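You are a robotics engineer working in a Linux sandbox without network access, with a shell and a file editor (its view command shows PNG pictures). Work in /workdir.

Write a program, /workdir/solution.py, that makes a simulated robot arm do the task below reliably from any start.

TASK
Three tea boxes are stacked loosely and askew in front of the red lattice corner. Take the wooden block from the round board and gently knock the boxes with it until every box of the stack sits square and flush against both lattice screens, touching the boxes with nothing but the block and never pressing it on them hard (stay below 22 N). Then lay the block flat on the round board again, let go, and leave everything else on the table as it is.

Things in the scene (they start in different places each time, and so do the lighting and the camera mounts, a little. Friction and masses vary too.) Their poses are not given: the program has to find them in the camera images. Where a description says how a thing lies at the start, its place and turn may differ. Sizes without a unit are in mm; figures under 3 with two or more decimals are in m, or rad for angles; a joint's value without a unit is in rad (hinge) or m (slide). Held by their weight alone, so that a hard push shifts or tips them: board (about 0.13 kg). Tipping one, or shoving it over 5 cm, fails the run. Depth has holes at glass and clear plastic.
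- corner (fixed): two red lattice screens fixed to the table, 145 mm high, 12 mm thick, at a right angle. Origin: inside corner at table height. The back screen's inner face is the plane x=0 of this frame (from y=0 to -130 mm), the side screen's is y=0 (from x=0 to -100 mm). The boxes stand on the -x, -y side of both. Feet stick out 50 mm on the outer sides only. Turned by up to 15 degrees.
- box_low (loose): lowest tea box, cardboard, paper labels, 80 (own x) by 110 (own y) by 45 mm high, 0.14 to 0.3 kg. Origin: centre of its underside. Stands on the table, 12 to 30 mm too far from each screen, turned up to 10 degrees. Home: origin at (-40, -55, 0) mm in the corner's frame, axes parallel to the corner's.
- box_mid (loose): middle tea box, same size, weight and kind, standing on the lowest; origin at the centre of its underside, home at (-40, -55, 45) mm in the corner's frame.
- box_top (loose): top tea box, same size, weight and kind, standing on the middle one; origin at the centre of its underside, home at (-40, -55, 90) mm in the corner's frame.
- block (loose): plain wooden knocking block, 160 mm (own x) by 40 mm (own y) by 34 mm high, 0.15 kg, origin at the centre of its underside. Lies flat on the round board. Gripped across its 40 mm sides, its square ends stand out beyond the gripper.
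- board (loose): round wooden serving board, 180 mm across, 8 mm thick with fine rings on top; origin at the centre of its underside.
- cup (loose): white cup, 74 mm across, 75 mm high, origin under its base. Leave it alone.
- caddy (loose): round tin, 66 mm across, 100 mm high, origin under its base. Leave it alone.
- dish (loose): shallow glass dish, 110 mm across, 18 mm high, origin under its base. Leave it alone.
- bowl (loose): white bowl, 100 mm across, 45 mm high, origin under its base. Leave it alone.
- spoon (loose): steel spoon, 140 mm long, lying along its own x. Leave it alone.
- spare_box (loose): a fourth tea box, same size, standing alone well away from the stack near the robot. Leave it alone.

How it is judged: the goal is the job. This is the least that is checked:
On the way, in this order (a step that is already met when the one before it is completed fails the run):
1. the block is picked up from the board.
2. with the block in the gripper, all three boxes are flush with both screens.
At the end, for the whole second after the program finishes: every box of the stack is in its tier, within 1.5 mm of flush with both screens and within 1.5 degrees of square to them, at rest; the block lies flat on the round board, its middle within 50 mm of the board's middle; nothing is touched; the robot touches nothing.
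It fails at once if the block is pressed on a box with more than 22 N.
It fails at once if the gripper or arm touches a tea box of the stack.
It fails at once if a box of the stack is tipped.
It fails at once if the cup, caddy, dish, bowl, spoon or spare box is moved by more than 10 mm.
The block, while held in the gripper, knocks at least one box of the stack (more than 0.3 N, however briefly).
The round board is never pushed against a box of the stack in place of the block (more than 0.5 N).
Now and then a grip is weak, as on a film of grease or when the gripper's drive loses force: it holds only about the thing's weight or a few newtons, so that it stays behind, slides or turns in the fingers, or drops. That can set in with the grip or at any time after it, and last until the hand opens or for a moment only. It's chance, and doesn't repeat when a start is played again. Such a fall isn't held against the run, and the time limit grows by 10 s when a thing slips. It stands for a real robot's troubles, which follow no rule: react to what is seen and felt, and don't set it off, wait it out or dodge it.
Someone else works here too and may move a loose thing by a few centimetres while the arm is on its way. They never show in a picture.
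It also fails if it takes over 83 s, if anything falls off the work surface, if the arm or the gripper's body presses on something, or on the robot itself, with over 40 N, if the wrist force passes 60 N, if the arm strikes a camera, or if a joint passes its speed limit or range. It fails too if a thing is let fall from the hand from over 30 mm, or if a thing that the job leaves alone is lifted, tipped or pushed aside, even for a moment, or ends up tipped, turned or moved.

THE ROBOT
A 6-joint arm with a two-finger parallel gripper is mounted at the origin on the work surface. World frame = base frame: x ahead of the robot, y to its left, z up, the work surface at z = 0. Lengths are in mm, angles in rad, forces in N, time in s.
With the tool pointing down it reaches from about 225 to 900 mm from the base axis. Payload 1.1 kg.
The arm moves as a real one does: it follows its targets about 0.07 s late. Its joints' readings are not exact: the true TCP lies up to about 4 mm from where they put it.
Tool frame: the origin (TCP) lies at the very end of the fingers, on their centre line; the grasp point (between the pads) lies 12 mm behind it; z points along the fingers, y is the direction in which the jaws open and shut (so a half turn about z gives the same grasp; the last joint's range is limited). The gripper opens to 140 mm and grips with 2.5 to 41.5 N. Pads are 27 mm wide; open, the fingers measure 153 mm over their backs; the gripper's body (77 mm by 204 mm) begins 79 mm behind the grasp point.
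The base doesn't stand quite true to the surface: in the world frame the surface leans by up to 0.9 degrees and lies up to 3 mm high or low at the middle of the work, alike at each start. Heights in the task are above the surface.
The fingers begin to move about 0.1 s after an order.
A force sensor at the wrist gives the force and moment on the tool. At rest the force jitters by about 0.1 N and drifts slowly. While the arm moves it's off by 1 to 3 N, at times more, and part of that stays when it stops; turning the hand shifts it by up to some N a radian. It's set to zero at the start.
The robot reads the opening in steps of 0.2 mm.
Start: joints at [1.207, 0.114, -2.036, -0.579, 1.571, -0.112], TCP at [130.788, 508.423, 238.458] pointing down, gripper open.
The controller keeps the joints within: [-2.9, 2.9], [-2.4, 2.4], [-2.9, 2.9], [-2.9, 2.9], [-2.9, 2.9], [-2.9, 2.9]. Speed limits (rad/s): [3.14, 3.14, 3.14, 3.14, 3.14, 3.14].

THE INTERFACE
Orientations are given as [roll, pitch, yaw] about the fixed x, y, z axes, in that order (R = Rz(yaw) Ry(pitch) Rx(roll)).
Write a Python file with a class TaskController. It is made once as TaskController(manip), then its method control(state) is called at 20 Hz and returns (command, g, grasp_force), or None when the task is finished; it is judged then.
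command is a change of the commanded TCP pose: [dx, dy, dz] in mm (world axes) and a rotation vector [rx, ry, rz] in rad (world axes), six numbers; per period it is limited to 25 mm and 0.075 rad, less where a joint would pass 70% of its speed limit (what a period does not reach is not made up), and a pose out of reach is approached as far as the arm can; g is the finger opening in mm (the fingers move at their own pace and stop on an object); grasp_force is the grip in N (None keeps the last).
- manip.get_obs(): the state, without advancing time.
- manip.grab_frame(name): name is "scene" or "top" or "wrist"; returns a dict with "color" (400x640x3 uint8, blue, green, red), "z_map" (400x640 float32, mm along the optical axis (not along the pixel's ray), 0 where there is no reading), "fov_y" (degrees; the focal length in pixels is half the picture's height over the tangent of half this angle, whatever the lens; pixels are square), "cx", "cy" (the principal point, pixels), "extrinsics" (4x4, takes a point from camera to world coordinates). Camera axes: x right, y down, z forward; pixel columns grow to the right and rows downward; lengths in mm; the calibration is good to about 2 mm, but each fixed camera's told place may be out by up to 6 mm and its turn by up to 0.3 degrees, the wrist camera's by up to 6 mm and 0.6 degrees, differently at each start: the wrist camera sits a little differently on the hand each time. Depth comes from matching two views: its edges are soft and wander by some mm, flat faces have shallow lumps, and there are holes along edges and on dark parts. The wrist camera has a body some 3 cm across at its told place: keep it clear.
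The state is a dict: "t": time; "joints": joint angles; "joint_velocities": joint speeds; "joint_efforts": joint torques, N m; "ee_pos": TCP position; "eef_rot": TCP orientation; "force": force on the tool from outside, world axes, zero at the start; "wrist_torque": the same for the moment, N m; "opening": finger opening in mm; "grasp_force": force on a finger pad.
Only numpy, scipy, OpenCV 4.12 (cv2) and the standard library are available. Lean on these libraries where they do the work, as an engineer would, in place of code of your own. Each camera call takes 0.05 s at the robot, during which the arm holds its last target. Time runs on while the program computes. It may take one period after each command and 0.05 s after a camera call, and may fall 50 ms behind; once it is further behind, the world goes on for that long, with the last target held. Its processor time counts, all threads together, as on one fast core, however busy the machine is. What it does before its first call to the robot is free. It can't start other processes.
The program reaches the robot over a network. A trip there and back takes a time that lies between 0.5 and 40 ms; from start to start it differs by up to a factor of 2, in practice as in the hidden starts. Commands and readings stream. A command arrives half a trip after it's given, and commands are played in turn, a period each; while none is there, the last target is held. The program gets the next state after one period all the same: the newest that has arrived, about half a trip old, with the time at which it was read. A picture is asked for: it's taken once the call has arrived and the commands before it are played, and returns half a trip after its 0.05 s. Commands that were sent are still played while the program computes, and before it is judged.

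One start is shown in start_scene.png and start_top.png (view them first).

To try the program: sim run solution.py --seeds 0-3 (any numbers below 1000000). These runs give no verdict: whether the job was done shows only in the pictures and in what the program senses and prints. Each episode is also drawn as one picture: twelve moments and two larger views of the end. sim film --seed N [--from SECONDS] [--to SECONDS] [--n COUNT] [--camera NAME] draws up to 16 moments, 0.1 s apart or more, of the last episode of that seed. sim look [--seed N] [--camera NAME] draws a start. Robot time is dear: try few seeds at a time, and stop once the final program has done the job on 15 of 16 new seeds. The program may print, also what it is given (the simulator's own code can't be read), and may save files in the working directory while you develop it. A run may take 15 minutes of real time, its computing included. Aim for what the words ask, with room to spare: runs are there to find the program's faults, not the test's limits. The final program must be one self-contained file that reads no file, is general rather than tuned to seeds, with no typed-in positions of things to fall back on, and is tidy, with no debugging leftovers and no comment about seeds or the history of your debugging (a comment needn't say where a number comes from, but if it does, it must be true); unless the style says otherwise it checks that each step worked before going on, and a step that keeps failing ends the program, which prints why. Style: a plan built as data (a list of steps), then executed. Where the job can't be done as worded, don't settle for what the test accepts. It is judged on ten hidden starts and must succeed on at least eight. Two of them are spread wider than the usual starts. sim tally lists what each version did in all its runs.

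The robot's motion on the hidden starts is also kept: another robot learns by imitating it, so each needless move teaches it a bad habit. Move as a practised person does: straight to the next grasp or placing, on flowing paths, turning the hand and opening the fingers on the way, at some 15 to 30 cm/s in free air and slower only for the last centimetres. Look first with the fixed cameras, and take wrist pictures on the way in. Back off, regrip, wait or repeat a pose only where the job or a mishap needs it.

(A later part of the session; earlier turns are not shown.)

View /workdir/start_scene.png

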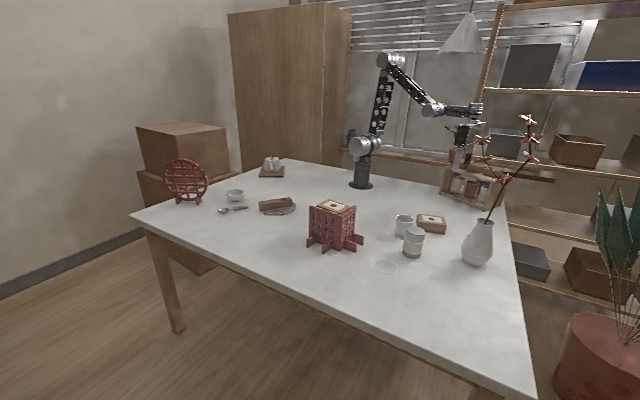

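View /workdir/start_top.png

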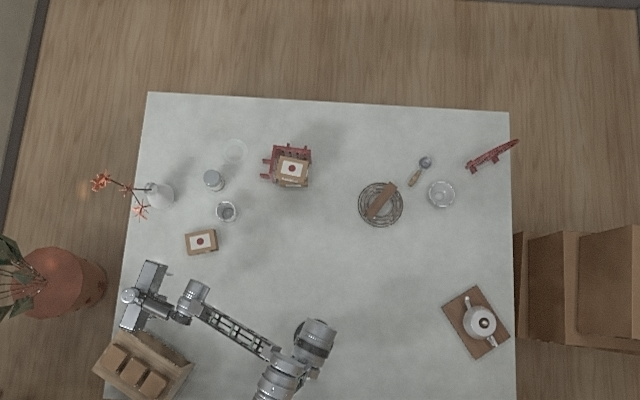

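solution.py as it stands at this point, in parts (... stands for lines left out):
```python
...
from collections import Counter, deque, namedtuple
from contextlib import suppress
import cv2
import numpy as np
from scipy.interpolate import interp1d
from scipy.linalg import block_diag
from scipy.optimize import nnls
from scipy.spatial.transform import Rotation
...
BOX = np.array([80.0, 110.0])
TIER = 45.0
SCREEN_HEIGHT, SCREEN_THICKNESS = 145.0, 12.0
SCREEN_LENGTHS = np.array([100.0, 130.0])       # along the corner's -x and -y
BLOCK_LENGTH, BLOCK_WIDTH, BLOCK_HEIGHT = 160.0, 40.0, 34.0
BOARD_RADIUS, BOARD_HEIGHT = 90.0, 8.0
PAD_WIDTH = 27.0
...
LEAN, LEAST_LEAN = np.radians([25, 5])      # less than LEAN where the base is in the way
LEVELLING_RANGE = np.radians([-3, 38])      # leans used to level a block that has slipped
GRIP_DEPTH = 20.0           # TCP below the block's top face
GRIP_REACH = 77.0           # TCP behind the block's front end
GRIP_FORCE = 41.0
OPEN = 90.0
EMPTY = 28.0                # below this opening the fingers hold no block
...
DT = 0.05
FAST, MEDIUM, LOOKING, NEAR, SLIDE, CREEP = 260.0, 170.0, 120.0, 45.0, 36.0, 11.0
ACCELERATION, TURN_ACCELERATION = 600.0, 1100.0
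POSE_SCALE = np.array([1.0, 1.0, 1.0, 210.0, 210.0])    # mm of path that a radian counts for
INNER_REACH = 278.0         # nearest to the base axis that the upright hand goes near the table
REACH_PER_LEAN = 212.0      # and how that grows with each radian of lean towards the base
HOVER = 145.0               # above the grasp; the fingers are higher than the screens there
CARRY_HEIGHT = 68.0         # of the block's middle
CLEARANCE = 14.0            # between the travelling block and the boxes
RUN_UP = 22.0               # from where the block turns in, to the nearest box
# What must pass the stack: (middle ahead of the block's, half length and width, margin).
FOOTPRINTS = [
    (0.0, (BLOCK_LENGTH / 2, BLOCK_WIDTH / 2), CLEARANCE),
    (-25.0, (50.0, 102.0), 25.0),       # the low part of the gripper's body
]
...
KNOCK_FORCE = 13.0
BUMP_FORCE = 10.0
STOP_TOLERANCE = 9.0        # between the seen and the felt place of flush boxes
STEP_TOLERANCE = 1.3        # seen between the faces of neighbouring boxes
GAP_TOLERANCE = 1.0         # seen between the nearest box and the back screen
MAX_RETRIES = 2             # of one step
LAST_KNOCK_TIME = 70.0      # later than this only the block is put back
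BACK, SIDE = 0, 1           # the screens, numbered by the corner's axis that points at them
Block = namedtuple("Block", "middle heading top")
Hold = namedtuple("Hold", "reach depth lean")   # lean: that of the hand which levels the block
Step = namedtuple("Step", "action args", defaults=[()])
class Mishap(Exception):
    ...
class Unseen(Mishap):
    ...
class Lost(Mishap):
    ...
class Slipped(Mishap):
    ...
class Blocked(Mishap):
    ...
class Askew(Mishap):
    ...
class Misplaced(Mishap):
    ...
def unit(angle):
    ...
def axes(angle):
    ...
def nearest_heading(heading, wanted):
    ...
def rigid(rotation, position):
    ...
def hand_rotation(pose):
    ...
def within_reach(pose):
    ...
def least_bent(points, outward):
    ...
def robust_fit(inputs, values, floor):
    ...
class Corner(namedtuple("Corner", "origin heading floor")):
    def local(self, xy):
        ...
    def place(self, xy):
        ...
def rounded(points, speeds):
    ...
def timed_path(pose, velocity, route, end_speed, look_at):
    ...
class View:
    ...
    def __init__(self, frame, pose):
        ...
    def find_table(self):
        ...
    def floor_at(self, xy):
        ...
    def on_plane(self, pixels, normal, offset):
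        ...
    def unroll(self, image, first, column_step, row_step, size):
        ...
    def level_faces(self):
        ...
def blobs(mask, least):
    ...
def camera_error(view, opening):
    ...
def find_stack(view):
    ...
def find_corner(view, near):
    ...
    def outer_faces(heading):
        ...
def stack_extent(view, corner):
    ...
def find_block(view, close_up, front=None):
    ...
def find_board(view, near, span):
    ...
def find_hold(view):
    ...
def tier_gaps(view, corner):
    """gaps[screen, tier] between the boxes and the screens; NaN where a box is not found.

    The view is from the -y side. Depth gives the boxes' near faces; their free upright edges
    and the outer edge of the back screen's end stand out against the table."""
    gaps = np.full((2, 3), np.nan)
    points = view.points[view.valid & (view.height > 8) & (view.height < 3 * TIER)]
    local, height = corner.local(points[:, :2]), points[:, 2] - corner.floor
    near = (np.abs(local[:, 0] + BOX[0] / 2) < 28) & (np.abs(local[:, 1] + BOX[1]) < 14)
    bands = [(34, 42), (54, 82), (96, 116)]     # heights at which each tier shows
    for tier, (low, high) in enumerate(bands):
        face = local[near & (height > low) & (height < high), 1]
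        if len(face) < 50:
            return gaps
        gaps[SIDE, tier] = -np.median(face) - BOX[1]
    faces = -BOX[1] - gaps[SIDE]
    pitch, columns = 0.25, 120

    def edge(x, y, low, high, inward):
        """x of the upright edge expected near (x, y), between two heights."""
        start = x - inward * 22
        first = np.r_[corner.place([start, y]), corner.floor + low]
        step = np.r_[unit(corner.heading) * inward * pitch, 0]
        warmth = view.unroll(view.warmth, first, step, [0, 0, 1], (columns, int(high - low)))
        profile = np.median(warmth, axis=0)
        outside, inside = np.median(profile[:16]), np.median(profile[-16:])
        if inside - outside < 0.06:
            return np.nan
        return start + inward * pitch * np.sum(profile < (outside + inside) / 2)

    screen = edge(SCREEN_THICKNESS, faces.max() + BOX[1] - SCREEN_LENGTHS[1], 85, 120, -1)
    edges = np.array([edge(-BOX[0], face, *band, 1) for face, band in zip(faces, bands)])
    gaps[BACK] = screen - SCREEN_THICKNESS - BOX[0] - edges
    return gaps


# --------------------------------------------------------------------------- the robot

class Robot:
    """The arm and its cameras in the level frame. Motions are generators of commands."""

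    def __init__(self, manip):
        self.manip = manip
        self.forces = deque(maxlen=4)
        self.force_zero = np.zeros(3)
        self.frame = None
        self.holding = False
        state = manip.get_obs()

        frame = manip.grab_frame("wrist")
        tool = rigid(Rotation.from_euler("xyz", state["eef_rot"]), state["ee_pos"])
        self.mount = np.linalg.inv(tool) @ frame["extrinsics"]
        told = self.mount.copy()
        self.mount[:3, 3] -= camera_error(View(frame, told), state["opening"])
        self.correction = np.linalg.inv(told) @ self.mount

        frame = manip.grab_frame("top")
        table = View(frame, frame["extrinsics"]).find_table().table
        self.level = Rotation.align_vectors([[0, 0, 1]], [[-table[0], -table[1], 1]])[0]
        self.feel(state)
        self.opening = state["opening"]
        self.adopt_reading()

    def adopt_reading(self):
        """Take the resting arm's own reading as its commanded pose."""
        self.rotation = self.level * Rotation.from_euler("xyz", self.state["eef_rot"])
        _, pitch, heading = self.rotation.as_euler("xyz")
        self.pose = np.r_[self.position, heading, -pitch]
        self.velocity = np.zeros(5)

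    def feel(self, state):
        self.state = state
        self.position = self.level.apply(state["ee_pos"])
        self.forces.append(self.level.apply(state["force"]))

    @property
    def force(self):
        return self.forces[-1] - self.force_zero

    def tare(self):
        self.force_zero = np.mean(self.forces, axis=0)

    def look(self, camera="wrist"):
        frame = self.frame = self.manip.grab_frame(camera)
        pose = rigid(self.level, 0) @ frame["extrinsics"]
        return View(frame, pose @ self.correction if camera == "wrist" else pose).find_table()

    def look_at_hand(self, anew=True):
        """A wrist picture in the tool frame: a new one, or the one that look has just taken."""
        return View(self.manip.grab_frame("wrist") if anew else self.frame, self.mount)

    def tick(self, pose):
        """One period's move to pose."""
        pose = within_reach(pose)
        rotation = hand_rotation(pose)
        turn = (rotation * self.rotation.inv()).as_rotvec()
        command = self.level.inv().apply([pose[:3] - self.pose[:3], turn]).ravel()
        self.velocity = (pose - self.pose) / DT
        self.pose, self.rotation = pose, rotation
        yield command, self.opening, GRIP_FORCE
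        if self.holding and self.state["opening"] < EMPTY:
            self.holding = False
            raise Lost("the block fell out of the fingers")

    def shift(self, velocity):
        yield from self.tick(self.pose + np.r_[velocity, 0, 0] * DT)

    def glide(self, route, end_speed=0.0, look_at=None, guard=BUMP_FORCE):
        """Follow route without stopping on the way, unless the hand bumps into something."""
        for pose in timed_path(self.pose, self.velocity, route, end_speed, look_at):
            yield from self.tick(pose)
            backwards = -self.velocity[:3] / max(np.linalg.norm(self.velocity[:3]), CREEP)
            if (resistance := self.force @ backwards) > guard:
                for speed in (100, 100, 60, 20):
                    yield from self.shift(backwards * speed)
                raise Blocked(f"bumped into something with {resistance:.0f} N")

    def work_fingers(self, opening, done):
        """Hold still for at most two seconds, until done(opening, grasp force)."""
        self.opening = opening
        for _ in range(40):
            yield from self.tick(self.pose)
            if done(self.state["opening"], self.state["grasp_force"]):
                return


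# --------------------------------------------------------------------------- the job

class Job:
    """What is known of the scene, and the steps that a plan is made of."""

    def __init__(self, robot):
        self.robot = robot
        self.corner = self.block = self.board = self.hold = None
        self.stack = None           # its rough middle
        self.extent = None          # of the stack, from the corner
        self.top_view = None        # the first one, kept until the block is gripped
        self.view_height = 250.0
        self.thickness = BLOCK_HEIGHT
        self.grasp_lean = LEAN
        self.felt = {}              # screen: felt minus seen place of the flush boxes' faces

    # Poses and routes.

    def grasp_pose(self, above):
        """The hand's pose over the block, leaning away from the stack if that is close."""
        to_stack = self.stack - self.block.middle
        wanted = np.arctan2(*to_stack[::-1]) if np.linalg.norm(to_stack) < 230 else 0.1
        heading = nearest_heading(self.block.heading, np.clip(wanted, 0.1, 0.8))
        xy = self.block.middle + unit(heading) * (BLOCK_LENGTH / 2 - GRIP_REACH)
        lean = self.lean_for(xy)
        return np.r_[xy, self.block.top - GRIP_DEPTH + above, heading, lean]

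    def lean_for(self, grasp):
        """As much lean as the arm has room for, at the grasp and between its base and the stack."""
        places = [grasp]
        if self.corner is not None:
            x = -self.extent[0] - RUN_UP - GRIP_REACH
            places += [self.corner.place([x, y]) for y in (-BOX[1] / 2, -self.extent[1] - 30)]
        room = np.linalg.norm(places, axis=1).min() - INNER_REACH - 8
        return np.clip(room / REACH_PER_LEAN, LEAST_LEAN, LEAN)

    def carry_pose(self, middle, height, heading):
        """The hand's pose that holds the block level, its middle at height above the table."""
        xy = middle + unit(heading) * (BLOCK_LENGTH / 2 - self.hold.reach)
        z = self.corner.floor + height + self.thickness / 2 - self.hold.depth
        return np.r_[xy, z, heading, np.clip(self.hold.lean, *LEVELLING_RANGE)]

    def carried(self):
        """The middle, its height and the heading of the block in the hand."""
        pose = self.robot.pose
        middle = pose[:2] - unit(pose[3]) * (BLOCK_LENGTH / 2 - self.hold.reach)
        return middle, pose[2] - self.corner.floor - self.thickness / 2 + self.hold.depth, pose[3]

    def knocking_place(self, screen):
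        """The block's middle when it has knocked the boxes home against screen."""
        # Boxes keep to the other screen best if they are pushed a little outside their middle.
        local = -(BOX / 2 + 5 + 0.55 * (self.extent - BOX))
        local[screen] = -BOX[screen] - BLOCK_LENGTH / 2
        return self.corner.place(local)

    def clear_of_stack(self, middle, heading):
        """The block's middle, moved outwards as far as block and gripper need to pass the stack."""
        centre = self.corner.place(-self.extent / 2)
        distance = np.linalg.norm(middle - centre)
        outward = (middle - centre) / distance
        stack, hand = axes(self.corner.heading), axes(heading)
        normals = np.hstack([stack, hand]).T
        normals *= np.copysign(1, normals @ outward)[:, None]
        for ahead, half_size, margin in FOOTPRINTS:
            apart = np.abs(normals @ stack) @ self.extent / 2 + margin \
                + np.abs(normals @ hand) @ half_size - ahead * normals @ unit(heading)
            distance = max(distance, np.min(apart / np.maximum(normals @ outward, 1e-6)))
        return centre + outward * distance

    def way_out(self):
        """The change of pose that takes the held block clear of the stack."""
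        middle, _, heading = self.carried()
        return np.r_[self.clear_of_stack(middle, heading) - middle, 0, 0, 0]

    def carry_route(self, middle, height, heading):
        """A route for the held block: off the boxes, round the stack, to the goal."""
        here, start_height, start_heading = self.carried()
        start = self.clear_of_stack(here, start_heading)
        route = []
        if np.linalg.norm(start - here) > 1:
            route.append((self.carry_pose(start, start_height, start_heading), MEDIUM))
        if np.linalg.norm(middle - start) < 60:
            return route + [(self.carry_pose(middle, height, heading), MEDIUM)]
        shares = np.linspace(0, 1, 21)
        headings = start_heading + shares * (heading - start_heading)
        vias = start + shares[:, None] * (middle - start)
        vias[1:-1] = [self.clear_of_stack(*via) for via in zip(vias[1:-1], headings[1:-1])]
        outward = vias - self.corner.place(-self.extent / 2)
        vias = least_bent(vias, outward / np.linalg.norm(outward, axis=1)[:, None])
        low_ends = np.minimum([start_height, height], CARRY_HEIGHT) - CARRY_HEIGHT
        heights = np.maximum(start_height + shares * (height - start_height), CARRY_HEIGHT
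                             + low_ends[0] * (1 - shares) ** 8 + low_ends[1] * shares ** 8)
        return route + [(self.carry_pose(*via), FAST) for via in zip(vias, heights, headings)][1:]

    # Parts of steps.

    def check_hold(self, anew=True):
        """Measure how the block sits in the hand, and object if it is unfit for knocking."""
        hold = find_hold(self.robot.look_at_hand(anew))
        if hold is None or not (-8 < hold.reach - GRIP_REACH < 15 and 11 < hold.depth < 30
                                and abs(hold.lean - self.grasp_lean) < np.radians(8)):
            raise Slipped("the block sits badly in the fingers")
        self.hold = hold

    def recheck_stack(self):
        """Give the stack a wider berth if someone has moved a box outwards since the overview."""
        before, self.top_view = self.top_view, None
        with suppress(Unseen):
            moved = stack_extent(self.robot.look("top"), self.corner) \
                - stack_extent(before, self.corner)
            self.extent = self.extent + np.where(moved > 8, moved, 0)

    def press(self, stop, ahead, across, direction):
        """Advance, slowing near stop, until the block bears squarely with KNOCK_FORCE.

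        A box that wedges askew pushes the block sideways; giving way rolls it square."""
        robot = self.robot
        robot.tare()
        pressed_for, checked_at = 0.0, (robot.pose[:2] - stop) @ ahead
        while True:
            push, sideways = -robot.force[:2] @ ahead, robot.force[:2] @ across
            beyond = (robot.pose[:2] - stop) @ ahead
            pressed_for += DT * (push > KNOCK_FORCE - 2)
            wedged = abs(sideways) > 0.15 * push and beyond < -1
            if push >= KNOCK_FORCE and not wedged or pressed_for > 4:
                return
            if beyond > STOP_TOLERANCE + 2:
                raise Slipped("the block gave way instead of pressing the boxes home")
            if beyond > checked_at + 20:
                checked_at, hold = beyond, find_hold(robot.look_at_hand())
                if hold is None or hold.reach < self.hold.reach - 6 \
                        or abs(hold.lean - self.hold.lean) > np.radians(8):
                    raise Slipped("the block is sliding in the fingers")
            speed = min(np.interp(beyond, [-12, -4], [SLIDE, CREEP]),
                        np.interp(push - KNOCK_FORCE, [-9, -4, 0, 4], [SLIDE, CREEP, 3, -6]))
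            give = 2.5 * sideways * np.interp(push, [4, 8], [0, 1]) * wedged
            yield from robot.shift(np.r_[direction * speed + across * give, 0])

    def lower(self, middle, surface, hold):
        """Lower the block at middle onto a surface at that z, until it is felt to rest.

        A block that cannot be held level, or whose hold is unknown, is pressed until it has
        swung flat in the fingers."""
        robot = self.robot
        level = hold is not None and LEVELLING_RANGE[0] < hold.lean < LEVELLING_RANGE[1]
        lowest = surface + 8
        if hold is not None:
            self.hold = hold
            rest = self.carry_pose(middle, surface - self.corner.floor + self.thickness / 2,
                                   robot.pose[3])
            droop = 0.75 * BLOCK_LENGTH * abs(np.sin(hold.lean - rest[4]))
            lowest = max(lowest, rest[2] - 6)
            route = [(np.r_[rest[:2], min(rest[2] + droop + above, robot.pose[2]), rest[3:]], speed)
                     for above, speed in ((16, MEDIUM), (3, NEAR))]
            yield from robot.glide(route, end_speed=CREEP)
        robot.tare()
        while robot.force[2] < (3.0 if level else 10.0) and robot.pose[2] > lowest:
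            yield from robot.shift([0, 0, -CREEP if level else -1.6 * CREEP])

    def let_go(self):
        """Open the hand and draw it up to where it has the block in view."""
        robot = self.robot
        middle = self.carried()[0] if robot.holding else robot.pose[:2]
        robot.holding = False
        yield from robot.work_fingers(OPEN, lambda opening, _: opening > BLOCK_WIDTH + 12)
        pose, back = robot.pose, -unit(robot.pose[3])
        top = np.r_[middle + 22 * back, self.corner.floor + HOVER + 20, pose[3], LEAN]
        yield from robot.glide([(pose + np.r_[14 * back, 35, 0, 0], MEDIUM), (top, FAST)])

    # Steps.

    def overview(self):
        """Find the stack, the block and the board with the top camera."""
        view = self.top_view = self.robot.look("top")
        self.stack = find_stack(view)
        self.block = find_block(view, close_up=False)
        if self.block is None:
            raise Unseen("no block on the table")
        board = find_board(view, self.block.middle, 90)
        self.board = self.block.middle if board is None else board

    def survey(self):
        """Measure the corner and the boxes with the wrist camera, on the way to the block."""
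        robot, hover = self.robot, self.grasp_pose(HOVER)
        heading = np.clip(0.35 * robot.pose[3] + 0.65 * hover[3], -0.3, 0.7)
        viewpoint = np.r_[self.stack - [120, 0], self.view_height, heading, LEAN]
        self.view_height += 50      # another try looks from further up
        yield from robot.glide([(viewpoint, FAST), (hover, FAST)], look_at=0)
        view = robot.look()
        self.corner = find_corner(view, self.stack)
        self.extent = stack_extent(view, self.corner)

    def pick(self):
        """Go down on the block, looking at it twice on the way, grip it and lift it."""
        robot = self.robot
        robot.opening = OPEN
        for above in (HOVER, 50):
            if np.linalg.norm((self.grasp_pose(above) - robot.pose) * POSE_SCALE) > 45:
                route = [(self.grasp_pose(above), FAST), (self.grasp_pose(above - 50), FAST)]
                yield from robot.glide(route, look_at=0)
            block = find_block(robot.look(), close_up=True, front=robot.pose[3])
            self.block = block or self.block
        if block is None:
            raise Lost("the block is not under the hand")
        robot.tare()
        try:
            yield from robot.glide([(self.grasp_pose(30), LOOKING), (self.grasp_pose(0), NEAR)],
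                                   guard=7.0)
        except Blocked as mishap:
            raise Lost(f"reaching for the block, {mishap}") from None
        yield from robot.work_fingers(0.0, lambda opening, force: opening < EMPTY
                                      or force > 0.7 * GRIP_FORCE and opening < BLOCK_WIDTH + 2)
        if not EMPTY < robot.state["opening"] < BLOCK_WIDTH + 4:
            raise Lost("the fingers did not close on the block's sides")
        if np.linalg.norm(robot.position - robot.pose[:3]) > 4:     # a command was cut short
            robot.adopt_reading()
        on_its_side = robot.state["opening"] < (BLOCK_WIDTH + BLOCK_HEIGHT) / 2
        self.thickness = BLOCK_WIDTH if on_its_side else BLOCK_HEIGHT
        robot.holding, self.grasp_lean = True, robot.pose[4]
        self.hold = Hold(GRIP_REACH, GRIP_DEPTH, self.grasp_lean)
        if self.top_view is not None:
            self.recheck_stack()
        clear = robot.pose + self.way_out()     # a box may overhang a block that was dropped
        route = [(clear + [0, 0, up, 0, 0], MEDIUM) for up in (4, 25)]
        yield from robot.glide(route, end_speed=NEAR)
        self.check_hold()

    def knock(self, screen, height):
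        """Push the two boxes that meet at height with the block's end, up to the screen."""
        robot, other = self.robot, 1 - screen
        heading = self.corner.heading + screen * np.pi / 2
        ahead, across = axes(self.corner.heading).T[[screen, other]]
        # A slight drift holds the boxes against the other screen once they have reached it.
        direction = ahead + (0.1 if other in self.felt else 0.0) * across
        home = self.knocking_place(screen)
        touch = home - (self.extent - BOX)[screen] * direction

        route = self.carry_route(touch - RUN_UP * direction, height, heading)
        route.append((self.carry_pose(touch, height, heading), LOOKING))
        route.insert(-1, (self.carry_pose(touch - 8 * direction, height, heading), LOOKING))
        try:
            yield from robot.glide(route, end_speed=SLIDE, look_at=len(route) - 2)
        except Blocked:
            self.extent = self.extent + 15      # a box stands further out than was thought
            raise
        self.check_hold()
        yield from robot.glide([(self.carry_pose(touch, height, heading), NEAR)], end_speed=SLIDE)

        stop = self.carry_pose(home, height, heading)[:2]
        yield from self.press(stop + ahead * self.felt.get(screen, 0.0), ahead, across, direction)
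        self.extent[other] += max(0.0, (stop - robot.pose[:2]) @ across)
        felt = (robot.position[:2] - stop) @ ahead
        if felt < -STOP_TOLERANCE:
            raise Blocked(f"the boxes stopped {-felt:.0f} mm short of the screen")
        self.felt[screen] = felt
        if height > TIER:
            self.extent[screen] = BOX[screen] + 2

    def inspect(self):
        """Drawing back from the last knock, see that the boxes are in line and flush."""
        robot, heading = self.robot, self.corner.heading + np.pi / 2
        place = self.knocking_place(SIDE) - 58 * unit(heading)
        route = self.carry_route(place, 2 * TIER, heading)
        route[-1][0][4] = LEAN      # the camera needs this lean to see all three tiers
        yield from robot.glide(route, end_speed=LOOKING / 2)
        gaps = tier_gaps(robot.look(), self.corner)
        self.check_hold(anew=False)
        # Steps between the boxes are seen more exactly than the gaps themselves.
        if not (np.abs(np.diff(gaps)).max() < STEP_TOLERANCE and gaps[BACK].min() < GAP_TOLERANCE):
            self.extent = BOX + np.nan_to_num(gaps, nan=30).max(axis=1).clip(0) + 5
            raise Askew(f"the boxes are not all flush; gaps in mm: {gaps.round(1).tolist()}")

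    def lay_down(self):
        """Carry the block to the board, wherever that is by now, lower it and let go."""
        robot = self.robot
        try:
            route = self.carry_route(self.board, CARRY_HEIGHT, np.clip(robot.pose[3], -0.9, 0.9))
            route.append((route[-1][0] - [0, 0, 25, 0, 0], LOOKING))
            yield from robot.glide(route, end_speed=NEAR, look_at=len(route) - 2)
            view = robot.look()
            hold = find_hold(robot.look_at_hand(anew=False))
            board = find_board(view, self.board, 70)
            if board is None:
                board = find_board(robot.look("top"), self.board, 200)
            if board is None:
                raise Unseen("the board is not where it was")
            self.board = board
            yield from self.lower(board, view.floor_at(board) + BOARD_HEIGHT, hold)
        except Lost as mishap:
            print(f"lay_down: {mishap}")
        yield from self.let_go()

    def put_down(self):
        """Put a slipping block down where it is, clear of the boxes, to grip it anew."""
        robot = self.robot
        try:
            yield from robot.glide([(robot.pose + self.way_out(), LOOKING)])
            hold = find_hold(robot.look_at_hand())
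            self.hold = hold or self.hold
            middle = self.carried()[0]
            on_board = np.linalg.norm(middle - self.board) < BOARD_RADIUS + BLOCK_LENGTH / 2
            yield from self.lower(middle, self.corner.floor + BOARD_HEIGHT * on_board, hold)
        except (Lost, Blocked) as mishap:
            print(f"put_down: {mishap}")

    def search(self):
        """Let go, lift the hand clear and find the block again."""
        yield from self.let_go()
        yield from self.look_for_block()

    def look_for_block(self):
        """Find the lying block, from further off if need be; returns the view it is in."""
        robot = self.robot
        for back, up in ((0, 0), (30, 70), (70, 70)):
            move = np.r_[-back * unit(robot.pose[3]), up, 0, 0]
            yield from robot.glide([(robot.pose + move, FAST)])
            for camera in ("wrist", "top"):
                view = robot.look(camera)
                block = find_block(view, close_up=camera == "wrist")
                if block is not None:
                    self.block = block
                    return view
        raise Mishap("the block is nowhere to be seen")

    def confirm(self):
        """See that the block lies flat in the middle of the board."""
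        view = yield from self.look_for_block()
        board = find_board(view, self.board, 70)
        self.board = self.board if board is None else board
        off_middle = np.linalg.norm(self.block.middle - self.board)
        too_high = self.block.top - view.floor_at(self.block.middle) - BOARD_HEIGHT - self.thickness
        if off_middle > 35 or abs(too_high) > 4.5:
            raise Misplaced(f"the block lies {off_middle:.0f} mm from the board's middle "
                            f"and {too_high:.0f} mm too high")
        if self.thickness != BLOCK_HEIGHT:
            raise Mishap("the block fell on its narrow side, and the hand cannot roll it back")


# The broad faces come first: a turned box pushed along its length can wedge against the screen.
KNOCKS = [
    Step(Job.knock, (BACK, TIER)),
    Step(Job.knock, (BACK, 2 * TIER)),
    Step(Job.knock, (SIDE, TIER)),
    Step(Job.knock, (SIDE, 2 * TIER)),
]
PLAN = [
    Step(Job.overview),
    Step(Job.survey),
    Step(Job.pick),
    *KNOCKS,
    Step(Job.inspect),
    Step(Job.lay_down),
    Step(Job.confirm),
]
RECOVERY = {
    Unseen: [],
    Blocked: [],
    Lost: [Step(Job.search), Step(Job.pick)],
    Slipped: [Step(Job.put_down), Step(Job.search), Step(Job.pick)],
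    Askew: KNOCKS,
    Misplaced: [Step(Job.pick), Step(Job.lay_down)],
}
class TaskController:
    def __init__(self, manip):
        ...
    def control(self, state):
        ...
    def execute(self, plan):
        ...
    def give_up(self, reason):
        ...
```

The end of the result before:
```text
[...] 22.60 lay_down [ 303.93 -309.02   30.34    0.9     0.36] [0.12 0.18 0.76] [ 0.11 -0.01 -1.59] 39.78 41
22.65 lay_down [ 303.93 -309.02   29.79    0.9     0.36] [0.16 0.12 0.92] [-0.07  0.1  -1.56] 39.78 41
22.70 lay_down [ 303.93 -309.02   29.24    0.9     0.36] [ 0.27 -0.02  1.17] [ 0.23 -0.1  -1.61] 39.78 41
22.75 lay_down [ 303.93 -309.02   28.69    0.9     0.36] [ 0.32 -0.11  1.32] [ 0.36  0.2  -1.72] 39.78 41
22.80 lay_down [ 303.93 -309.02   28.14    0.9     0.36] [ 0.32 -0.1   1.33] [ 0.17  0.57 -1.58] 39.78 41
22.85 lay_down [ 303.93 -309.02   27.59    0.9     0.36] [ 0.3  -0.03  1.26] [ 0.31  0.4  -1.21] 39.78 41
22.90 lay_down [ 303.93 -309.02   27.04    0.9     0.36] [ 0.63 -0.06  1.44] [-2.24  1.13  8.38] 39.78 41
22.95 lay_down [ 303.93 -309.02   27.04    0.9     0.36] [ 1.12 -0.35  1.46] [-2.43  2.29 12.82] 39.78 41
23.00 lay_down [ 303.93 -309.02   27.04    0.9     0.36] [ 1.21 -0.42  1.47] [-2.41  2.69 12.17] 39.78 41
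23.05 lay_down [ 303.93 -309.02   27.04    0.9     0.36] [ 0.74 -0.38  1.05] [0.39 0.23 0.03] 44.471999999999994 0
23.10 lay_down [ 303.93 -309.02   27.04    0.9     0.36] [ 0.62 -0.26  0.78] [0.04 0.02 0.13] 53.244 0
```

```bash
cd /workdir; python3 - <<'E'
s=open('solution.py').read()
def rep(a,b,n=1):
    global s
    assert s.count(a)==n,a
    s=s.replace(a,b)
rep("if height > TIER:","if height == UPPER_SEAM:")
rep(", TIER)),",", LOWER_SEAM)),",2);rep(", 2 * TIER)),",", UPPER_SEAM)),",2)
rep("self.carry_route(place, 2 * TIER, heading)","self.carry_route(place, UPPER_SEAM, heading)")
rep("CLEARANCE = 14.0 ","LOWER_SEAM = TIER + 4       # a little high, to keep the gripper's body above the top box\nUPPER_SEAM = 2 * TIER\nCLEARANCE = 14.0 ")
rep('''        route.append((self.carry_pose(touch, height, heading), LOOKING))
        route.insert(-1, (self.carry_pose(touch - 8 * direction, height, heading), LOOKING))
''','''        route += [(self.carry_pose(touch - gap * direction, height, heading), LOOKING)
                  for gap in (8, 0)]
''')
open('solution.py','w').write(s)
E
awk 'length>100' solution.py; sed -n 1,175p solution.py; sed -n '/^class Robot/,$p' solution.py | head -c 22000
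```

```text
"""Knock a stack of tea boxes square into a lattice corner with a wooden block.

The block is gripped across its middle with the hand leaning back, which keeps the gripper
away from the boxes. Its square end is set across the seam between two tiers, so that two
gentle, force-limited knocks towards each screen bring all three boxes home.

The job is the list PLAN at the end of the file. A step that finds that it has not worked
raises a Mishap, and RECOVERY lists the steps to take before it is tried again.

Units are mm, rad, N and s. All poses are in the level frame: the world frame turned so that
the table is horizontal. A hand pose is [x, y, z, heading, lean].
"""
from collections import Counter, deque, namedtuple
from contextlib import suppress

import cv2
import numpy as np
from scipy.interpolate import interp1d
from scipy.linalg import block_diag
from scipy.optimize import nnls
from scipy.spatial.transform import Rotation

# Sizes of things.
BOX = np.array([80.0, 110.0])
TIER = 45.0
SCREEN_HEIGHT, SCREEN_THICKNESS = 145.0, 12.0
SCREEN_LENGTHS = np.array([100.0, 130.0])       # along the corner's -x and -y
BLOCK_LENGTH, BLOCK_WIDTH, BLOCK_HEIGHT = 160.0, 40.0, 34.0
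BOARD_RADIUS, BOARD_HEIGHT = 90.0, 8.0
PAD_WIDTH = 27.0

# Grip.
LEAN, LEAST_LEAN = np.radians([25, 5])      # less than LEAN where the base is in the way
LEVELLING_RANGE = np.radians([-3, 38])      # leans used to level a block that has slipped
GRIP_DEPTH = 20.0           # TCP below the block's top face
GRIP_REACH = 77.0           # TCP behind the block's front end
GRIP_FORCE = 41.0
OPEN = 90.0
EMPTY = 28.0                # below this opening the fingers hold no block

# Motion.
DT = 0.05
FAST, MEDIUM, LOOKING, NEAR, SLIDE, CREEP = 260.0, 170.0, 120.0, 45.0, 36.0, 11.0
ACCELERATION, TURN_ACCELERATION = 600.0, 1100.0
POSE_SCALE = np.array([1.0, 1.0, 1.0, 210.0, 210.0])    # mm of path that a radian counts for
INNER_REACH = 278.0         # nearest to the base axis that the upright hand goes near the table
REACH_PER_LEAN = 212.0      # and how that grows with each radian of lean towards the base
HOVER = 145.0               # above the grasp; the fingers are higher than the screens there
CARRY_HEIGHT = 68.0         # of the block's middle
LOWER_SEAM = TIER + 4       # a little high, to keep the gripper's body above the top box
UPPER_SEAM = 2 * TIER
CLEARANCE = 14.0            # between the travelling block and the boxes
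RUN_UP = 22.0               # from where the block turns in, to the nearest box
# What must pass the stack: (middle ahead of the block's, half length and width, margin).
FOOTPRINTS = [
    (0.0, (BLOCK_LENGTH / 2, BLOCK_WIDTH / 2), CLEARANCE),
    (-25.0, (50.0, 102.0), 25.0),       # the low part of the gripper's body
]

# Forces and checks.
KNOCK_FORCE = 13.0
BUMP_FORCE = 10.0
STOP_TOLERANCE = 9.0        # between the seen and the felt place of flush boxes
STEP_TOLERANCE = 1.3        # seen between the faces of neighbouring boxes
GAP_TOLERANCE = 1.0         # seen between the nearest box and the back screen
MAX_RETRIES = 2             # of one step
LAST_KNOCK_TIME = 70.0      # later than this only the block is put back

BACK, SIDE = 0, 1           # the screens, numbered by the corner's axis that points at them

Block = namedtuple("Block", "middle heading top")
Hold = namedtuple("Hold", "reach depth lean")   # lean: that of the hand which levels the block
Step = namedtuple("Step", "action args", defaults=[()])


class Mishap(Exception):
    """A step has not worked."""


class Unseen(Mishap):
    """Something was not found in the pictures."""


class Lost(Mishap):
    """The block is not in the hand, or not where the hand went for it."""


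class Slipped(Mishap):
    """The block is in the hand, but not firmly or not squarely."""


class Blocked(Mishap):
    """The hand or the block met something unexpected."""


class Askew(Mishap):
    """A box is not flush after the knocks."""


class Misplaced(Mishap):
    """The block does not lie flat in the middle of the board."""


# --------------------------------------------------------------------------- geometry

def unit(angle):
    return np.array([np.cos(angle), np.sin(angle)])


def axes(angle):
    """Columns: the x and y axes of a plane frame turned by angle."""
    return np.column_stack([unit(angle), unit(angle + np.pi / 2)])


def nearest_heading(heading, wanted):
    """The direction of the line at heading that is nearest to wanted."""
    return wanted + (heading - wanted + np.pi / 2) % np.pi - np.pi / 2


def rigid(rotation, position):
    matrix = np.eye(4)
    matrix[:3, :3], matrix[:3, 3] = rotation.as_matrix(), position
    return matrix


def hand_rotation(pose):
    return Rotation.from_euler("xyz", [np.pi, -pose[4], pose[3]])


def within_reach(pose):
    """pose, moved out from the base if it would fold the elbow to its limit."""
    radius = np.linalg.norm(pose[:2])
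    least = INNER_REACH + REACH_PER_LEAN * pose[4] * max(0.0, unit(pose[3]) @ pose[:2] / radius)
    return np.r_[pose[:2] * max(1.0, least / radius), pose[2:]]


def least_bent(points, outward):
    """The smoothest line between the end points with the others moved only along outward."""
    bending = np.kron(np.diff(np.eye(len(points)), 2, axis=0), np.eye(2))
    moves = block_diag(*outward[:, :, None])[:, 1:-1]
    amounts = nnls(bending @ moves, -bending @ points.ravel())[0]
    return points + (moves @ amounts).reshape(-1, 2)


def robust_fit(inputs, values, floor):
    """Linear fit with a constant term that drops outliers; residuals under floor are kept."""
    design = np.column_stack([inputs, np.ones(len(values))])
    keep = np.ones(len(values), bool)
    for _ in range(5):
        coefficients = np.linalg.lstsq(design[keep], values[keep], rcond=None)[0]
        error = np.abs(design @ coefficients - values)
        keep = error <= max(floor, 2.5 * np.median(error[keep]))
    return coefficients


class Corner(namedtuple("Corner", "origin heading floor")):
    def local(self, xy):
        return (xy - self.origin) @ axes(self.heading)

    def place(self, xy):
        return self.origin + axes(self.heading) @ xy


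def rounded(points, speeds):
    """Evenly spaced samples of a polyline with rounded corners, and the speed limit at each."""
    legs = np.diff(points, axis=0)
    lengths = np.linalg.norm(legs, axis=1)
    legs /= lengths[:, None]
    radii = np.r_[0, np.minimum(np.minimum(lengths[:-1], lengths[1:]) * 0.499, 110)]
    curve, limits = [points[:1]], [speeds[:1]]
    u = np.linspace(0, 1, 120)[:, None]
    for i in range(1, len(legs)):
        before, after = points[i] - legs[i - 1] * radii[i], points[i] + legs[i] * radii[i]
        curve.append((1 - u) ** 2 * before + 2 * u * (1 - u) * points[i] + u ** 2 * after)
        limits.append(np.linspace(speeds[i - 1], speeds[i], len(u)))
class Robot:
    """The arm and its cameras in the level frame. Motions are generators of commands."""

    def __init__(self, manip):
        self.manip = manip
        self.forces = deque(maxlen=4)
        self.force_zero = np.zeros(3)
        self.frame = None
        self.holding = False
        state = manip.get_obs()

        frame = manip.grab_frame("wrist")
        tool = rigid(Rotation.from_euler("xyz", state["eef_rot"]), state["ee_pos"])
        self.mount = np.linalg.inv(tool) @ frame["extrinsics"]
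        told = self.mount.copy()
        self.mount[:3, 3] -= camera_error(View(frame, told), state["opening"])
        self.correction = np.linalg.inv(told) @ self.mount

        frame = manip.grab_frame("top")
        table = View(frame, frame["extrinsics"]).find_table().table
        self.level = Rotation.align_vectors([[0, 0, 1]], [[-table[0], -table[1], 1]])[0]
        self.feel(state)
        self.opening = state["opening"]
        self.adopt_reading()

    def adopt_reading(self):
        """Take the resting arm's own reading as its commanded pose."""
        self.rotation = self.level * Rotation.from_euler("xyz", self.state["eef_rot"])
        _, pitch, heading = self.rotation.as_euler("xyz")
        self.pose = np.r_[self.position, heading, -pitch]
        self.velocity = np.zeros(5)

    def feel(self, state):
        self.state = state
        self.position = self.level.apply(state["ee_pos"])
        self.forces.append(self.level.apply(state["force"]))

    @property
    def force(self):
        return self.forces[-1] - self.force_zero

    def tare(self):
        self.force_zero = np.mean(self.forces, axis=0)

    def look(self, camera="wrist"):
        frame = self.frame = self.manip.grab_frame(camera)
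        pose = rigid(self.level, 0) @ frame["extrinsics"]
        return View(frame, pose @ self.correction if camera == "wrist" else pose).find_table()

    def look_at_hand(self, anew=True):
        """A wrist picture in the tool frame: a new one, or the one that look has just taken."""
        return View(self.manip.grab_frame("wrist") if anew else self.frame, self.mount)

    def tick(self, pose):
        """One period's move to pose."""
        pose = within_reach(pose)
        rotation = hand_rotation(pose)
        turn = (rotation * self.rotation.inv()).as_rotvec()
        command = self.level.inv().apply([pose[:3] - self.pose[:3], turn]).ravel()
        self.velocity = (pose - self.pose) / DT
        self.pose, self.rotation = pose, rotation
        yield command, self.opening, GRIP_FORCE
        if self.holding and self.state["opening"] < EMPTY:
            self.holding = False
            raise Lost("the block fell out of the fingers")

    def shift(self, velocity):
        yield from self.tick(self.pose + np.r_[velocity, 0, 0] * DT)

    def glide(self, route, end_speed=0.0, look_at=None, guard=BUMP_FORCE):
        """Follow route without stopping on the way, unless the hand bumps into something."""
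        for pose in timed_path(self.pose, self.velocity, route, end_speed, look_at):
            yield from self.tick(pose)
            backwards = -self.velocity[:3] / max(np.linalg.norm(self.velocity[:3]), CREEP)
            if (resistance := self.force @ backwards) > guard:
                for speed in (100, 100, 60, 20):
                    yield from self.shift(backwards * speed)
                raise Blocked(f"bumped into something with {resistance:.0f} N")

    def work_fingers(self, opening, done):
        """Hold still for at most two seconds, until done(opening, grasp force)."""
        self.opening = opening
        for _ in range(40):
            yield from self.tick(self.pose)
            if done(self.state["opening"], self.state["grasp_force"]):
                return


# --------------------------------------------------------------------------- the job

class Job:
    """What is known of the scene, and the steps that a plan is made of."""

    def __init__(self, robot):
        self.robot = robot
        self.corner = self.block = self.board = self.hold = None
        self.stack = None           # its rough middle
        self.extent = None          # of the stack, from the corner
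        self.top_view = None        # the first one, kept until the block is gripped
        self.view_height = 250.0
        self.thickness = BLOCK_HEIGHT
        self.grasp_lean = LEAN
        self.felt = {}              # screen: felt minus seen place of the flush boxes' faces

    # Poses and routes.

    def grasp_pose(self, above):
        """The hand's pose over the block, leaning away from the stack if that is close."""
        to_stack = self.stack - self.block.middle
        wanted = np.arctan2(*to_stack[::-1]) if np.linalg.norm(to_stack) < 230 else 0.1
        heading = nearest_heading(self.block.heading, np.clip(wanted, 0.1, 0.8))
        xy = self.block.middle + unit(heading) * (BLOCK_LENGTH / 2 - GRIP_REACH)
        lean = self.lean_for(xy)
        return np.r_[xy, self.block.top - GRIP_DEPTH + above, heading, lean]

    def lean_for(self, grasp):
        """As much lean as the arm has room for, at the grasp and between its base and the stack."""
        places = [grasp]
        if self.corner is not None:
            x = -self.extent[0] - RUN_UP - GRIP_REACH
            places += [self.corner.place([x, y]) for y in (-BOX[1] / 2, -self.extent[1] - 30)]
        room = np.linalg.norm(places, axis=1).min() - INNER_REACH - 8
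        return np.clip(room / REACH_PER_LEAN, LEAST_LEAN, LEAN)

    def carry_pose(self, middle, height, heading):
        """The hand's pose that holds the block level, its middle at height above the table."""
        xy = middle + unit(heading) * (BLOCK_LENGTH / 2 - self.hold.reach)
        z = self.corner.floor + height + self.thickness / 2 - self.hold.depth
        return np.r_[xy, z, heading, np.clip(self.hold.lean, *LEVELLING_RANGE)]

    def carried(self):
        """The middle, its height and the heading of the block in the hand."""
        pose = self.robot.pose
        middle = pose[:2] - unit(pose[3]) * (BLOCK_LENGTH / 2 - self.hold.reach)
        return middle, pose[2] - self.corner.floor - self.thickness / 2 + self.hold.depth, pose[3]

    def knocking_place(self, screen):
        """The block's middle when it has knocked the boxes home against screen."""
        # Boxes keep to the other screen best if they are pushed a little outside their middle.
        local = -(BOX / 2 + 5 + 0.55 * (self.extent - BOX))
        local[screen] = -BOX[screen] - BLOCK_LENGTH / 2
        return self.corner.place(local)

    def clear_of_stack(self, middle, heading):
        """The block's middle, moved outwards as far as block and gripper need to pass the stack."""
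        centre = self.corner.place(-self.extent / 2)
        distance = np.linalg.norm(middle - centre)
        outward = (middle - centre) / distance
        stack, hand = axes(self.corner.heading), axes(heading)
        normals = np.hstack([stack, hand]).T
        normals *= np.copysign(1, normals @ outward)[:, None]
        for ahead, half_size, margin in FOOTPRINTS:
            apart = np.abs(normals @ stack) @ self.extent / 2 + margin \
                + np.abs(normals @ hand) @ half_size - ahead * normals @ unit(heading)
            distance = max(distance, np.min(apart / np.maximum(normals @ outward, 1e-6)))
        return centre + outward * distance

    def way_out(self):
        """The change of pose that takes the held block clear of the stack."""
        middle, _, heading = self.carried()
        return np.r_[self.clear_of_stack(middle, heading) - middle, 0, 0, 0]

    def carry_route(self, middle, height, heading):
        """A route for the held block: off the boxes, round the stack, to the goal."""
        here, start_height, start_heading = self.carried()
        start = self.clear_of_stack(here, start_heading)
        route = []
        if np.linalg.norm(start - here) > 1:
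            route.append((self.carry_pose(start, start_height, start_heading), MEDIUM))
        if np.linalg.norm(middle - start) < 60:
            return route + [(self.carry_pose(middle, height, heading), MEDIUM)]
        shares = np.linspace(0, 1, 21)
        headings = start_heading + shares * (heading - start_heading)
        vias = start + shares[:, None] * (middle - start)
        vias[1:-1] = [self.clear_of_stack(*via) for via in zip(vias[1:-1], headings[1:-1])]
        outward = vias - self.corner.place(-self.extent / 2)
        vias = least_bent(vias, outward / np.linalg.norm(outward, axis=1)[:, None])
        low_ends = np.minimum([start_height, height], CARRY_HEIGHT) - CARRY_HEIGHT
        heights = np.maximum(start_height + shares * (height - start_height), CARRY_HEIGHT
                             + low_ends[0] * (1 - shares) ** 8 + low_ends[1] * shares ** 8)
        return route + [(self.carry_pose(*via), FAST) for via in zip(vias, heights, headings)][1:]

    # Parts of steps.

    def check_hold(self, anew=True):
        """Measure how the block sits in the hand, and object if it is unfit for knocking."""
        hold = find_hold(self.robot.look_at_hand(anew))
        if hold is None or not (-8 < hold.reach - GRIP_REACH < 15 and 11 < hold.depth < 30
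                                and abs(hold.lean - self.grasp_lean) < np.radians(8)):
            raise Slipped("the block sits badly in the fingers")
        self.hold = hold

    def recheck_stack(self):
        """Give the stack a wider berth if someone has moved a box outwards since the overview."""
        before, self.top_view = self.top_view, None
        with suppress(Unseen):
            moved = stack_extent(self.robot.look("top"), self.corner) \
                - stack_extent(before, self.corner)
            self.extent = self.extent + np.where(moved > 8, moved, 0)

    def press(self, stop, ahead, across, direction):
        """Advance, slowing near stop, until the block bears squarely with KNOCK_FORCE.

        A box that wedges askew pushes the block sideways; giving way rolls it square."""
        robot = self.robot
        robot.tare()
        pressed_for, checked_at = 0.0, (robot.pose[:2] - stop) @ ahead
        while True:
            push, sideways = -robot.force[:2] @ ahead, robot.force[:2] @ across
            beyond = (robot.pose[:2] - stop) @ ahead
            pressed_for += DT * (push > KNOCK_FORCE - 2)
            wedged = abs(sideways) > 0.15 * push and beyond < -1
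            if push >= KNOCK_FORCE and not wedged or pressed_for > 4:
                return
            if beyond > STOP_TOLERANCE + 2:
                raise Slipped("the block gave way instead of pressing the boxes home")
            if beyond > checked_at + 20:
                checked_at, hold = beyond, find_hold(robot.look_at_hand())
                if hold is None or hold.reach < self.hold.reach - 6 \
                        or abs(hold.lean - self.hold.lean) > np.radians(8):
                    raise Slipped("the block is sliding in the fingers")
            speed = min(np.interp(beyond, [-12, -4], [SLIDE, CREEP]),
                        np.interp(push - KNOCK_FORCE, [-9, -4, 0, 4], [SLIDE, CREEP, 3, -6]))
            give = 2.5 * sideways * np.interp(push, [4, 8], [0, 1]) * wedged
            yield from robot.shift(np.r_[direction * speed + across * give, 0])

    def lower(self, middle, surface, hold):
        """Lower the block at middle onto a surface at that z, until it is felt to rest.

        A block that cannot be held level, or whose hold is unknown, is pressed until it has
        swung flat in the fingers."""
        robot = self.robot
        level = hold is not None and LEVELLING_RANGE[0] < hold.lean < LEVELLING_RANGE[1]
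        lowest = surface + 8
        if hold is not None:
            self.hold = hold
            rest = self.carry_pose(middle, surface - self.corner.floor + self.thickness / 2,
                                   robot.pose[3])
            droop = 0.75 * BLOCK_LENGTH * abs(np.sin(hold.lean - rest[4]))
            lowest = max(lowest, rest[2] - 6)
            route = [(np.r_[rest[:2], min(rest[2] + droop + above, robot.pose[2]), rest[3:]], speed)
                     for above, speed in ((16, MEDIUM), (3, NEAR))]
            yield from robot.glide(route, end_speed=CREEP)
        robot.tare()
        while robot.force[2] < (3.0 if level else 10.0) and robot.pose[2] > lowest:
            yield from robot.shift([0, 0, -CREEP if level else -1.6 * CREEP])

    def let_go(self):
        """Open the hand and draw it up to where it has the block in view."""
        robot = self.robot
        middle = self.carried()[0] if robot.holding else robot.pose[:2]
        robot.holding = False
        yield from robot.work_fingers(OPEN, lambda opening, _: opening > BLOCK_WIDTH + 12)
        pose, back = robot.pose, -unit(robot.pose[3])
        top = np.r_[middle + 22 * back, self.corner.floor + HOVER + 20, pose[3], LEAN]
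        yield from robot.glide([(pose + np.r_[14 * back, 35, 0, 0], MEDIUM), (top, FAST)])

    # Steps.

    def overview(self):
        """Find the stack, the block and the board with the top camera."""
        view = self.top_view = self.robot.look("top")
        self.stack = find_stack(view)
        self.block = find_block(view, close_up=False)
        if self.block is None:
            raise Unseen("no block on the table")
        board = find_board(view, self.block.middle, 90)
        self.board = self.block.middle if board is None else board

    def survey(self):
        """Measure the corner and the boxes with the wrist camera, on the way to the block."""
        robot, hover = self.robot, self.grasp_pose(HOVER)
        heading = np.clip(0.35 * robot.pose[3] + 0.65 * hover[3], -0.3, 0.7)
        viewpoint = np.r_[self.stack - [120, 0], self.view_height, heading, LEAN]
        self.view_height += 50      # another try looks from further up
        yield from robot.glide([(viewpoint, FAST), (hover, FAST)], look_at=0)
        view = robot.look()
        self.corner = find_corner(view, self.stack)
        self.extent = stack_extent(view, self.corner)

    def pick(self):
        """Go down on the block, looking at it twice on the way, grip it and lift it."""
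        robot = self.robot
        robot.opening = OPEN
        for above in (HOVER, 50):
            if np.linalg.norm((self.grasp_pose(above) - robot.pose) * POSE_SCALE) > 45:
                route = [(self.grasp_pose(above), FAST), (self.grasp_pose(above - 50), FAST)]
                yield from robot.glide(route, look_at=0)
            block = find_block(robot.look(), close_up=True, front=robot.pose[3])
            self.block = block or self.block
        if block is None:
            raise Lost("the block is not under the hand")
        robot.tare()
        try:
            yield from robot.glide([(self.grasp_pose(30), LOOKING), (self.grasp_pose(0), NEAR)],
                                   guard=7.0)
        except Blocked as mishap:
            raise Lost(f"reaching for the block, {mishap}") from None
        yield from robot.work_fingers(0.0, lambda opening, force: opening < EMPTY
                                      or force > 0.7 * GRIP_FORCE and opening < BLOCK_WIDTH + 2)
        if not EMPTY < robot.state["opening"] < BLOCK_WIDTH + 4:
            raise Lost("the fingers did not close on the block's sides")
        if np.linalg.norm(robot.position - robot.pose[:3]) > 4:     # a command was cut short
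            robot.adopt_reading()
        on_its_side = robot.state["opening"] < (BLOCK_WIDTH + BLOCK_HEIGHT) / 2
        self.thickness = BLOCK_WIDTH if on_its_side else BLOCK_HEIGHT
        robot.holding, self.grasp_lean = True, robot.pose[4]
        self.hold = Hold(GRIP_REACH, GRIP_DEPTH, self.grasp_lean)
        if self.top_view is not None:
            self.recheck_stack()
        clear = robot.pose + self.way_out()     # a box may overhang a block that was dropped
        route = [(clear + [0, 0, up, 0, 0], MEDIUM) for up in (4, 25)]
        yield from robot.glide(route, end_speed=NEAR)
        self.check_hold()

    def knock(self, screen, height):
        """Push the two boxes that meet at height with the block's end, up to the screen."""
        robot, other = self.robot, 1 - screen
        heading = self.corner.heading + screen * np.pi / 2
        ahead, across = axes(self.corner.heading).T[[screen, other]]
        # A slight drift holds the boxes against the other screen once they have reached it.
        direction = ahead + (0.1 if other in self.felt else 0.0) * across
        home = self.knocking_place(screen)
        touch = home - (self.extent - BOX)[screen] * direction

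        route = self.carry_route(touch - RUN_UP * direction, height, heading)
        route += [(self.carry_pose(touch - gap * direction, height, heading), LOOKING)
                  for gap in (8, 0)]
        try:
            yield from robot.glide(route, end_speed=SLIDE, look_at=len(route) - 2)
        except Blocked:
            self.extent = self.extent + 15      # a box stands further out than was thought
            raise
        self.check_hold()
        yield from robot.glide([(self.carry_pose(touch, height, heading), NEAR)], end_speed=SLIDE)

        stop = self.carry_pose(home, height, heading)[:2]
        yield from self.press(stop + ahead * self.felt.get(screen, 0.0), ahead, across, direction)
        self.extent[other] += max(0.0, (stop - robot.pose[:2]) @ across)
        felt = (robot.position[:2] - stop) @ ahead
        if felt < -STOP_TOLERANCE:
            raise Blocked(f"the boxes stopped {-felt:.0f} mm short of the screen")
        self.felt[screen] = felt
        if height == UPPER_SEAM:
            self.extent[screen] = BOX[screen] + 2

    def inspect(self):
        """Drawing back from the last knock, see that the boxes are in line and flush."""
        robot, heading = self.robot, self.corner.heading + np.pi / 2
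        place = self.knocking_place(SIDE) - 58 * unit(heading)
        route = self.carry_route(place, UPPER_SEAM, heading)
        route[-1][0][4] = LEAN      # the camera needs this lean to see all three tiers
        yield from robot.glide(route, end_speed=LOOKING / 2)
        gaps = tier_gaps(robot.look(), self.corner)
        self.check_hold(anew=False)
        # Steps between the boxes are seen more exactly than the gaps themselves.
        if not (np.abs(np.diff(gaps)).max() < STEP_TOLERANCE and gaps[BACK].min() < GAP_TOLERANCE):
            self.extent = BOX + np.nan_to_num(gaps, nan=30).max(axis=1).clip(0) + 5
            raise Askew(f"the boxes are not all flush; gaps in mm: {gaps.round(1).tolist()}")

    def lay_down(self):
        """Carry the block to the board, wherever that is by now, lower it and let go."""
        robot = self.robot
        try:
            route = self.carry_route(self.board, CARRY_HEIGHT, np.clip(robot.pose[3], -0.9, 0.9))
            route.append((route[-1][0] - [0, 0, 25, 0, 0], LOOKING))
            yield from robot.glide(route, end_speed=NEAR, look_at=len(route) - 2)
            view = robot.look()
            hold = find_hold(robot.look_at_hand(anew=False))
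            board = find_board(view, self.board, 70)
            if board is None:
                board = find_board(robot.look("top"), self.board, 200)
            if board is None:
                raise Unseen("the board is not where it was")
            self.board = board
            yield from self.lower(board, view.floor_at(board) + BOARD_HEIGHT, hold)
        except Lost as mishap:
            print(f"lay_down: {mishap}")
        yield from self.let_go()

    def put_down(self):
        """Put a slipping block down where it is, clear of the boxes, to grip it anew."""
        robot = self.robot
        try:
            yield from robot.glide([(robot.pose + self.way_out(), LOOKING)])
            hold = find_hold(robot.look_at_hand())
            self.hold = hold or self.hold
            middle = self.carried()[0]
            on_board = np.linalg.norm(middle - self.board) < BOARD_RADIUS + BLOCK_LENGTH / 2
            yield from self.lower(middle, self.corner.floor + BOARD_HEIGHT * on_board, hold)
        except (Lost, Blocked) as mishap:
            print(f"put_down: {mishap}")

    def search(self):
        """Let go, lift the hand clear and find the block again."""
        yield from self.let_go()
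        yield from self.look_for_block()

    def look_for_block(self):
        """Find the lying block, from further off if need be; returns the view it is in."""
        robot = self.robot
        for back, up in ((0, 0), (30, 70), (70, 70)):
            move = np.r_[-back * unit(robot.pose[3]), up, 0, 0]
            yield from robot.glide([(robot.pose + move, FAST)])
            for camera in ("wrist", "top"):
                view = robot.look(camera)
                block = find_block(view, close_up=camera == "wrist")
                if block is not None:
                    self.block = block
                    return view
        raise Mishap("the block is nowhere to be seen")

    def confirm(self):
        """See that the block lies flat in the middle of the board."""
        view = yield from self.look_for_block()
        board = find_board(view, self.board, 70)
        self.board = self.board if board is None else board
        off_middle = np.linalg.norm(self.block.middle - self.board)
        too_high = self.block.top - view.floor_at(self.block.middle) - BOARD_HEIGHT - self.thickness
        if off_middle > 35 or abs(too_high) > 4.5:
            raise Misplaced(f"the block lies {off_middle:.0f} mm from the board's middle "
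                            f"and {too_high:.0f} mm too high")
        if self.thickness != BLOCK_HEIGHT:
            raise Mishap("the block fell on its narrow side, and the hand cannot roll it back")


# The broad faces come first: a turned box pushed along its length can wedge against the screen.
KNOCKS = [
    Step(Job.knock, (BACK, LOWER_SEAM)),
    Step(Job.knock, (BACK, UPPER_SEAM)),
```

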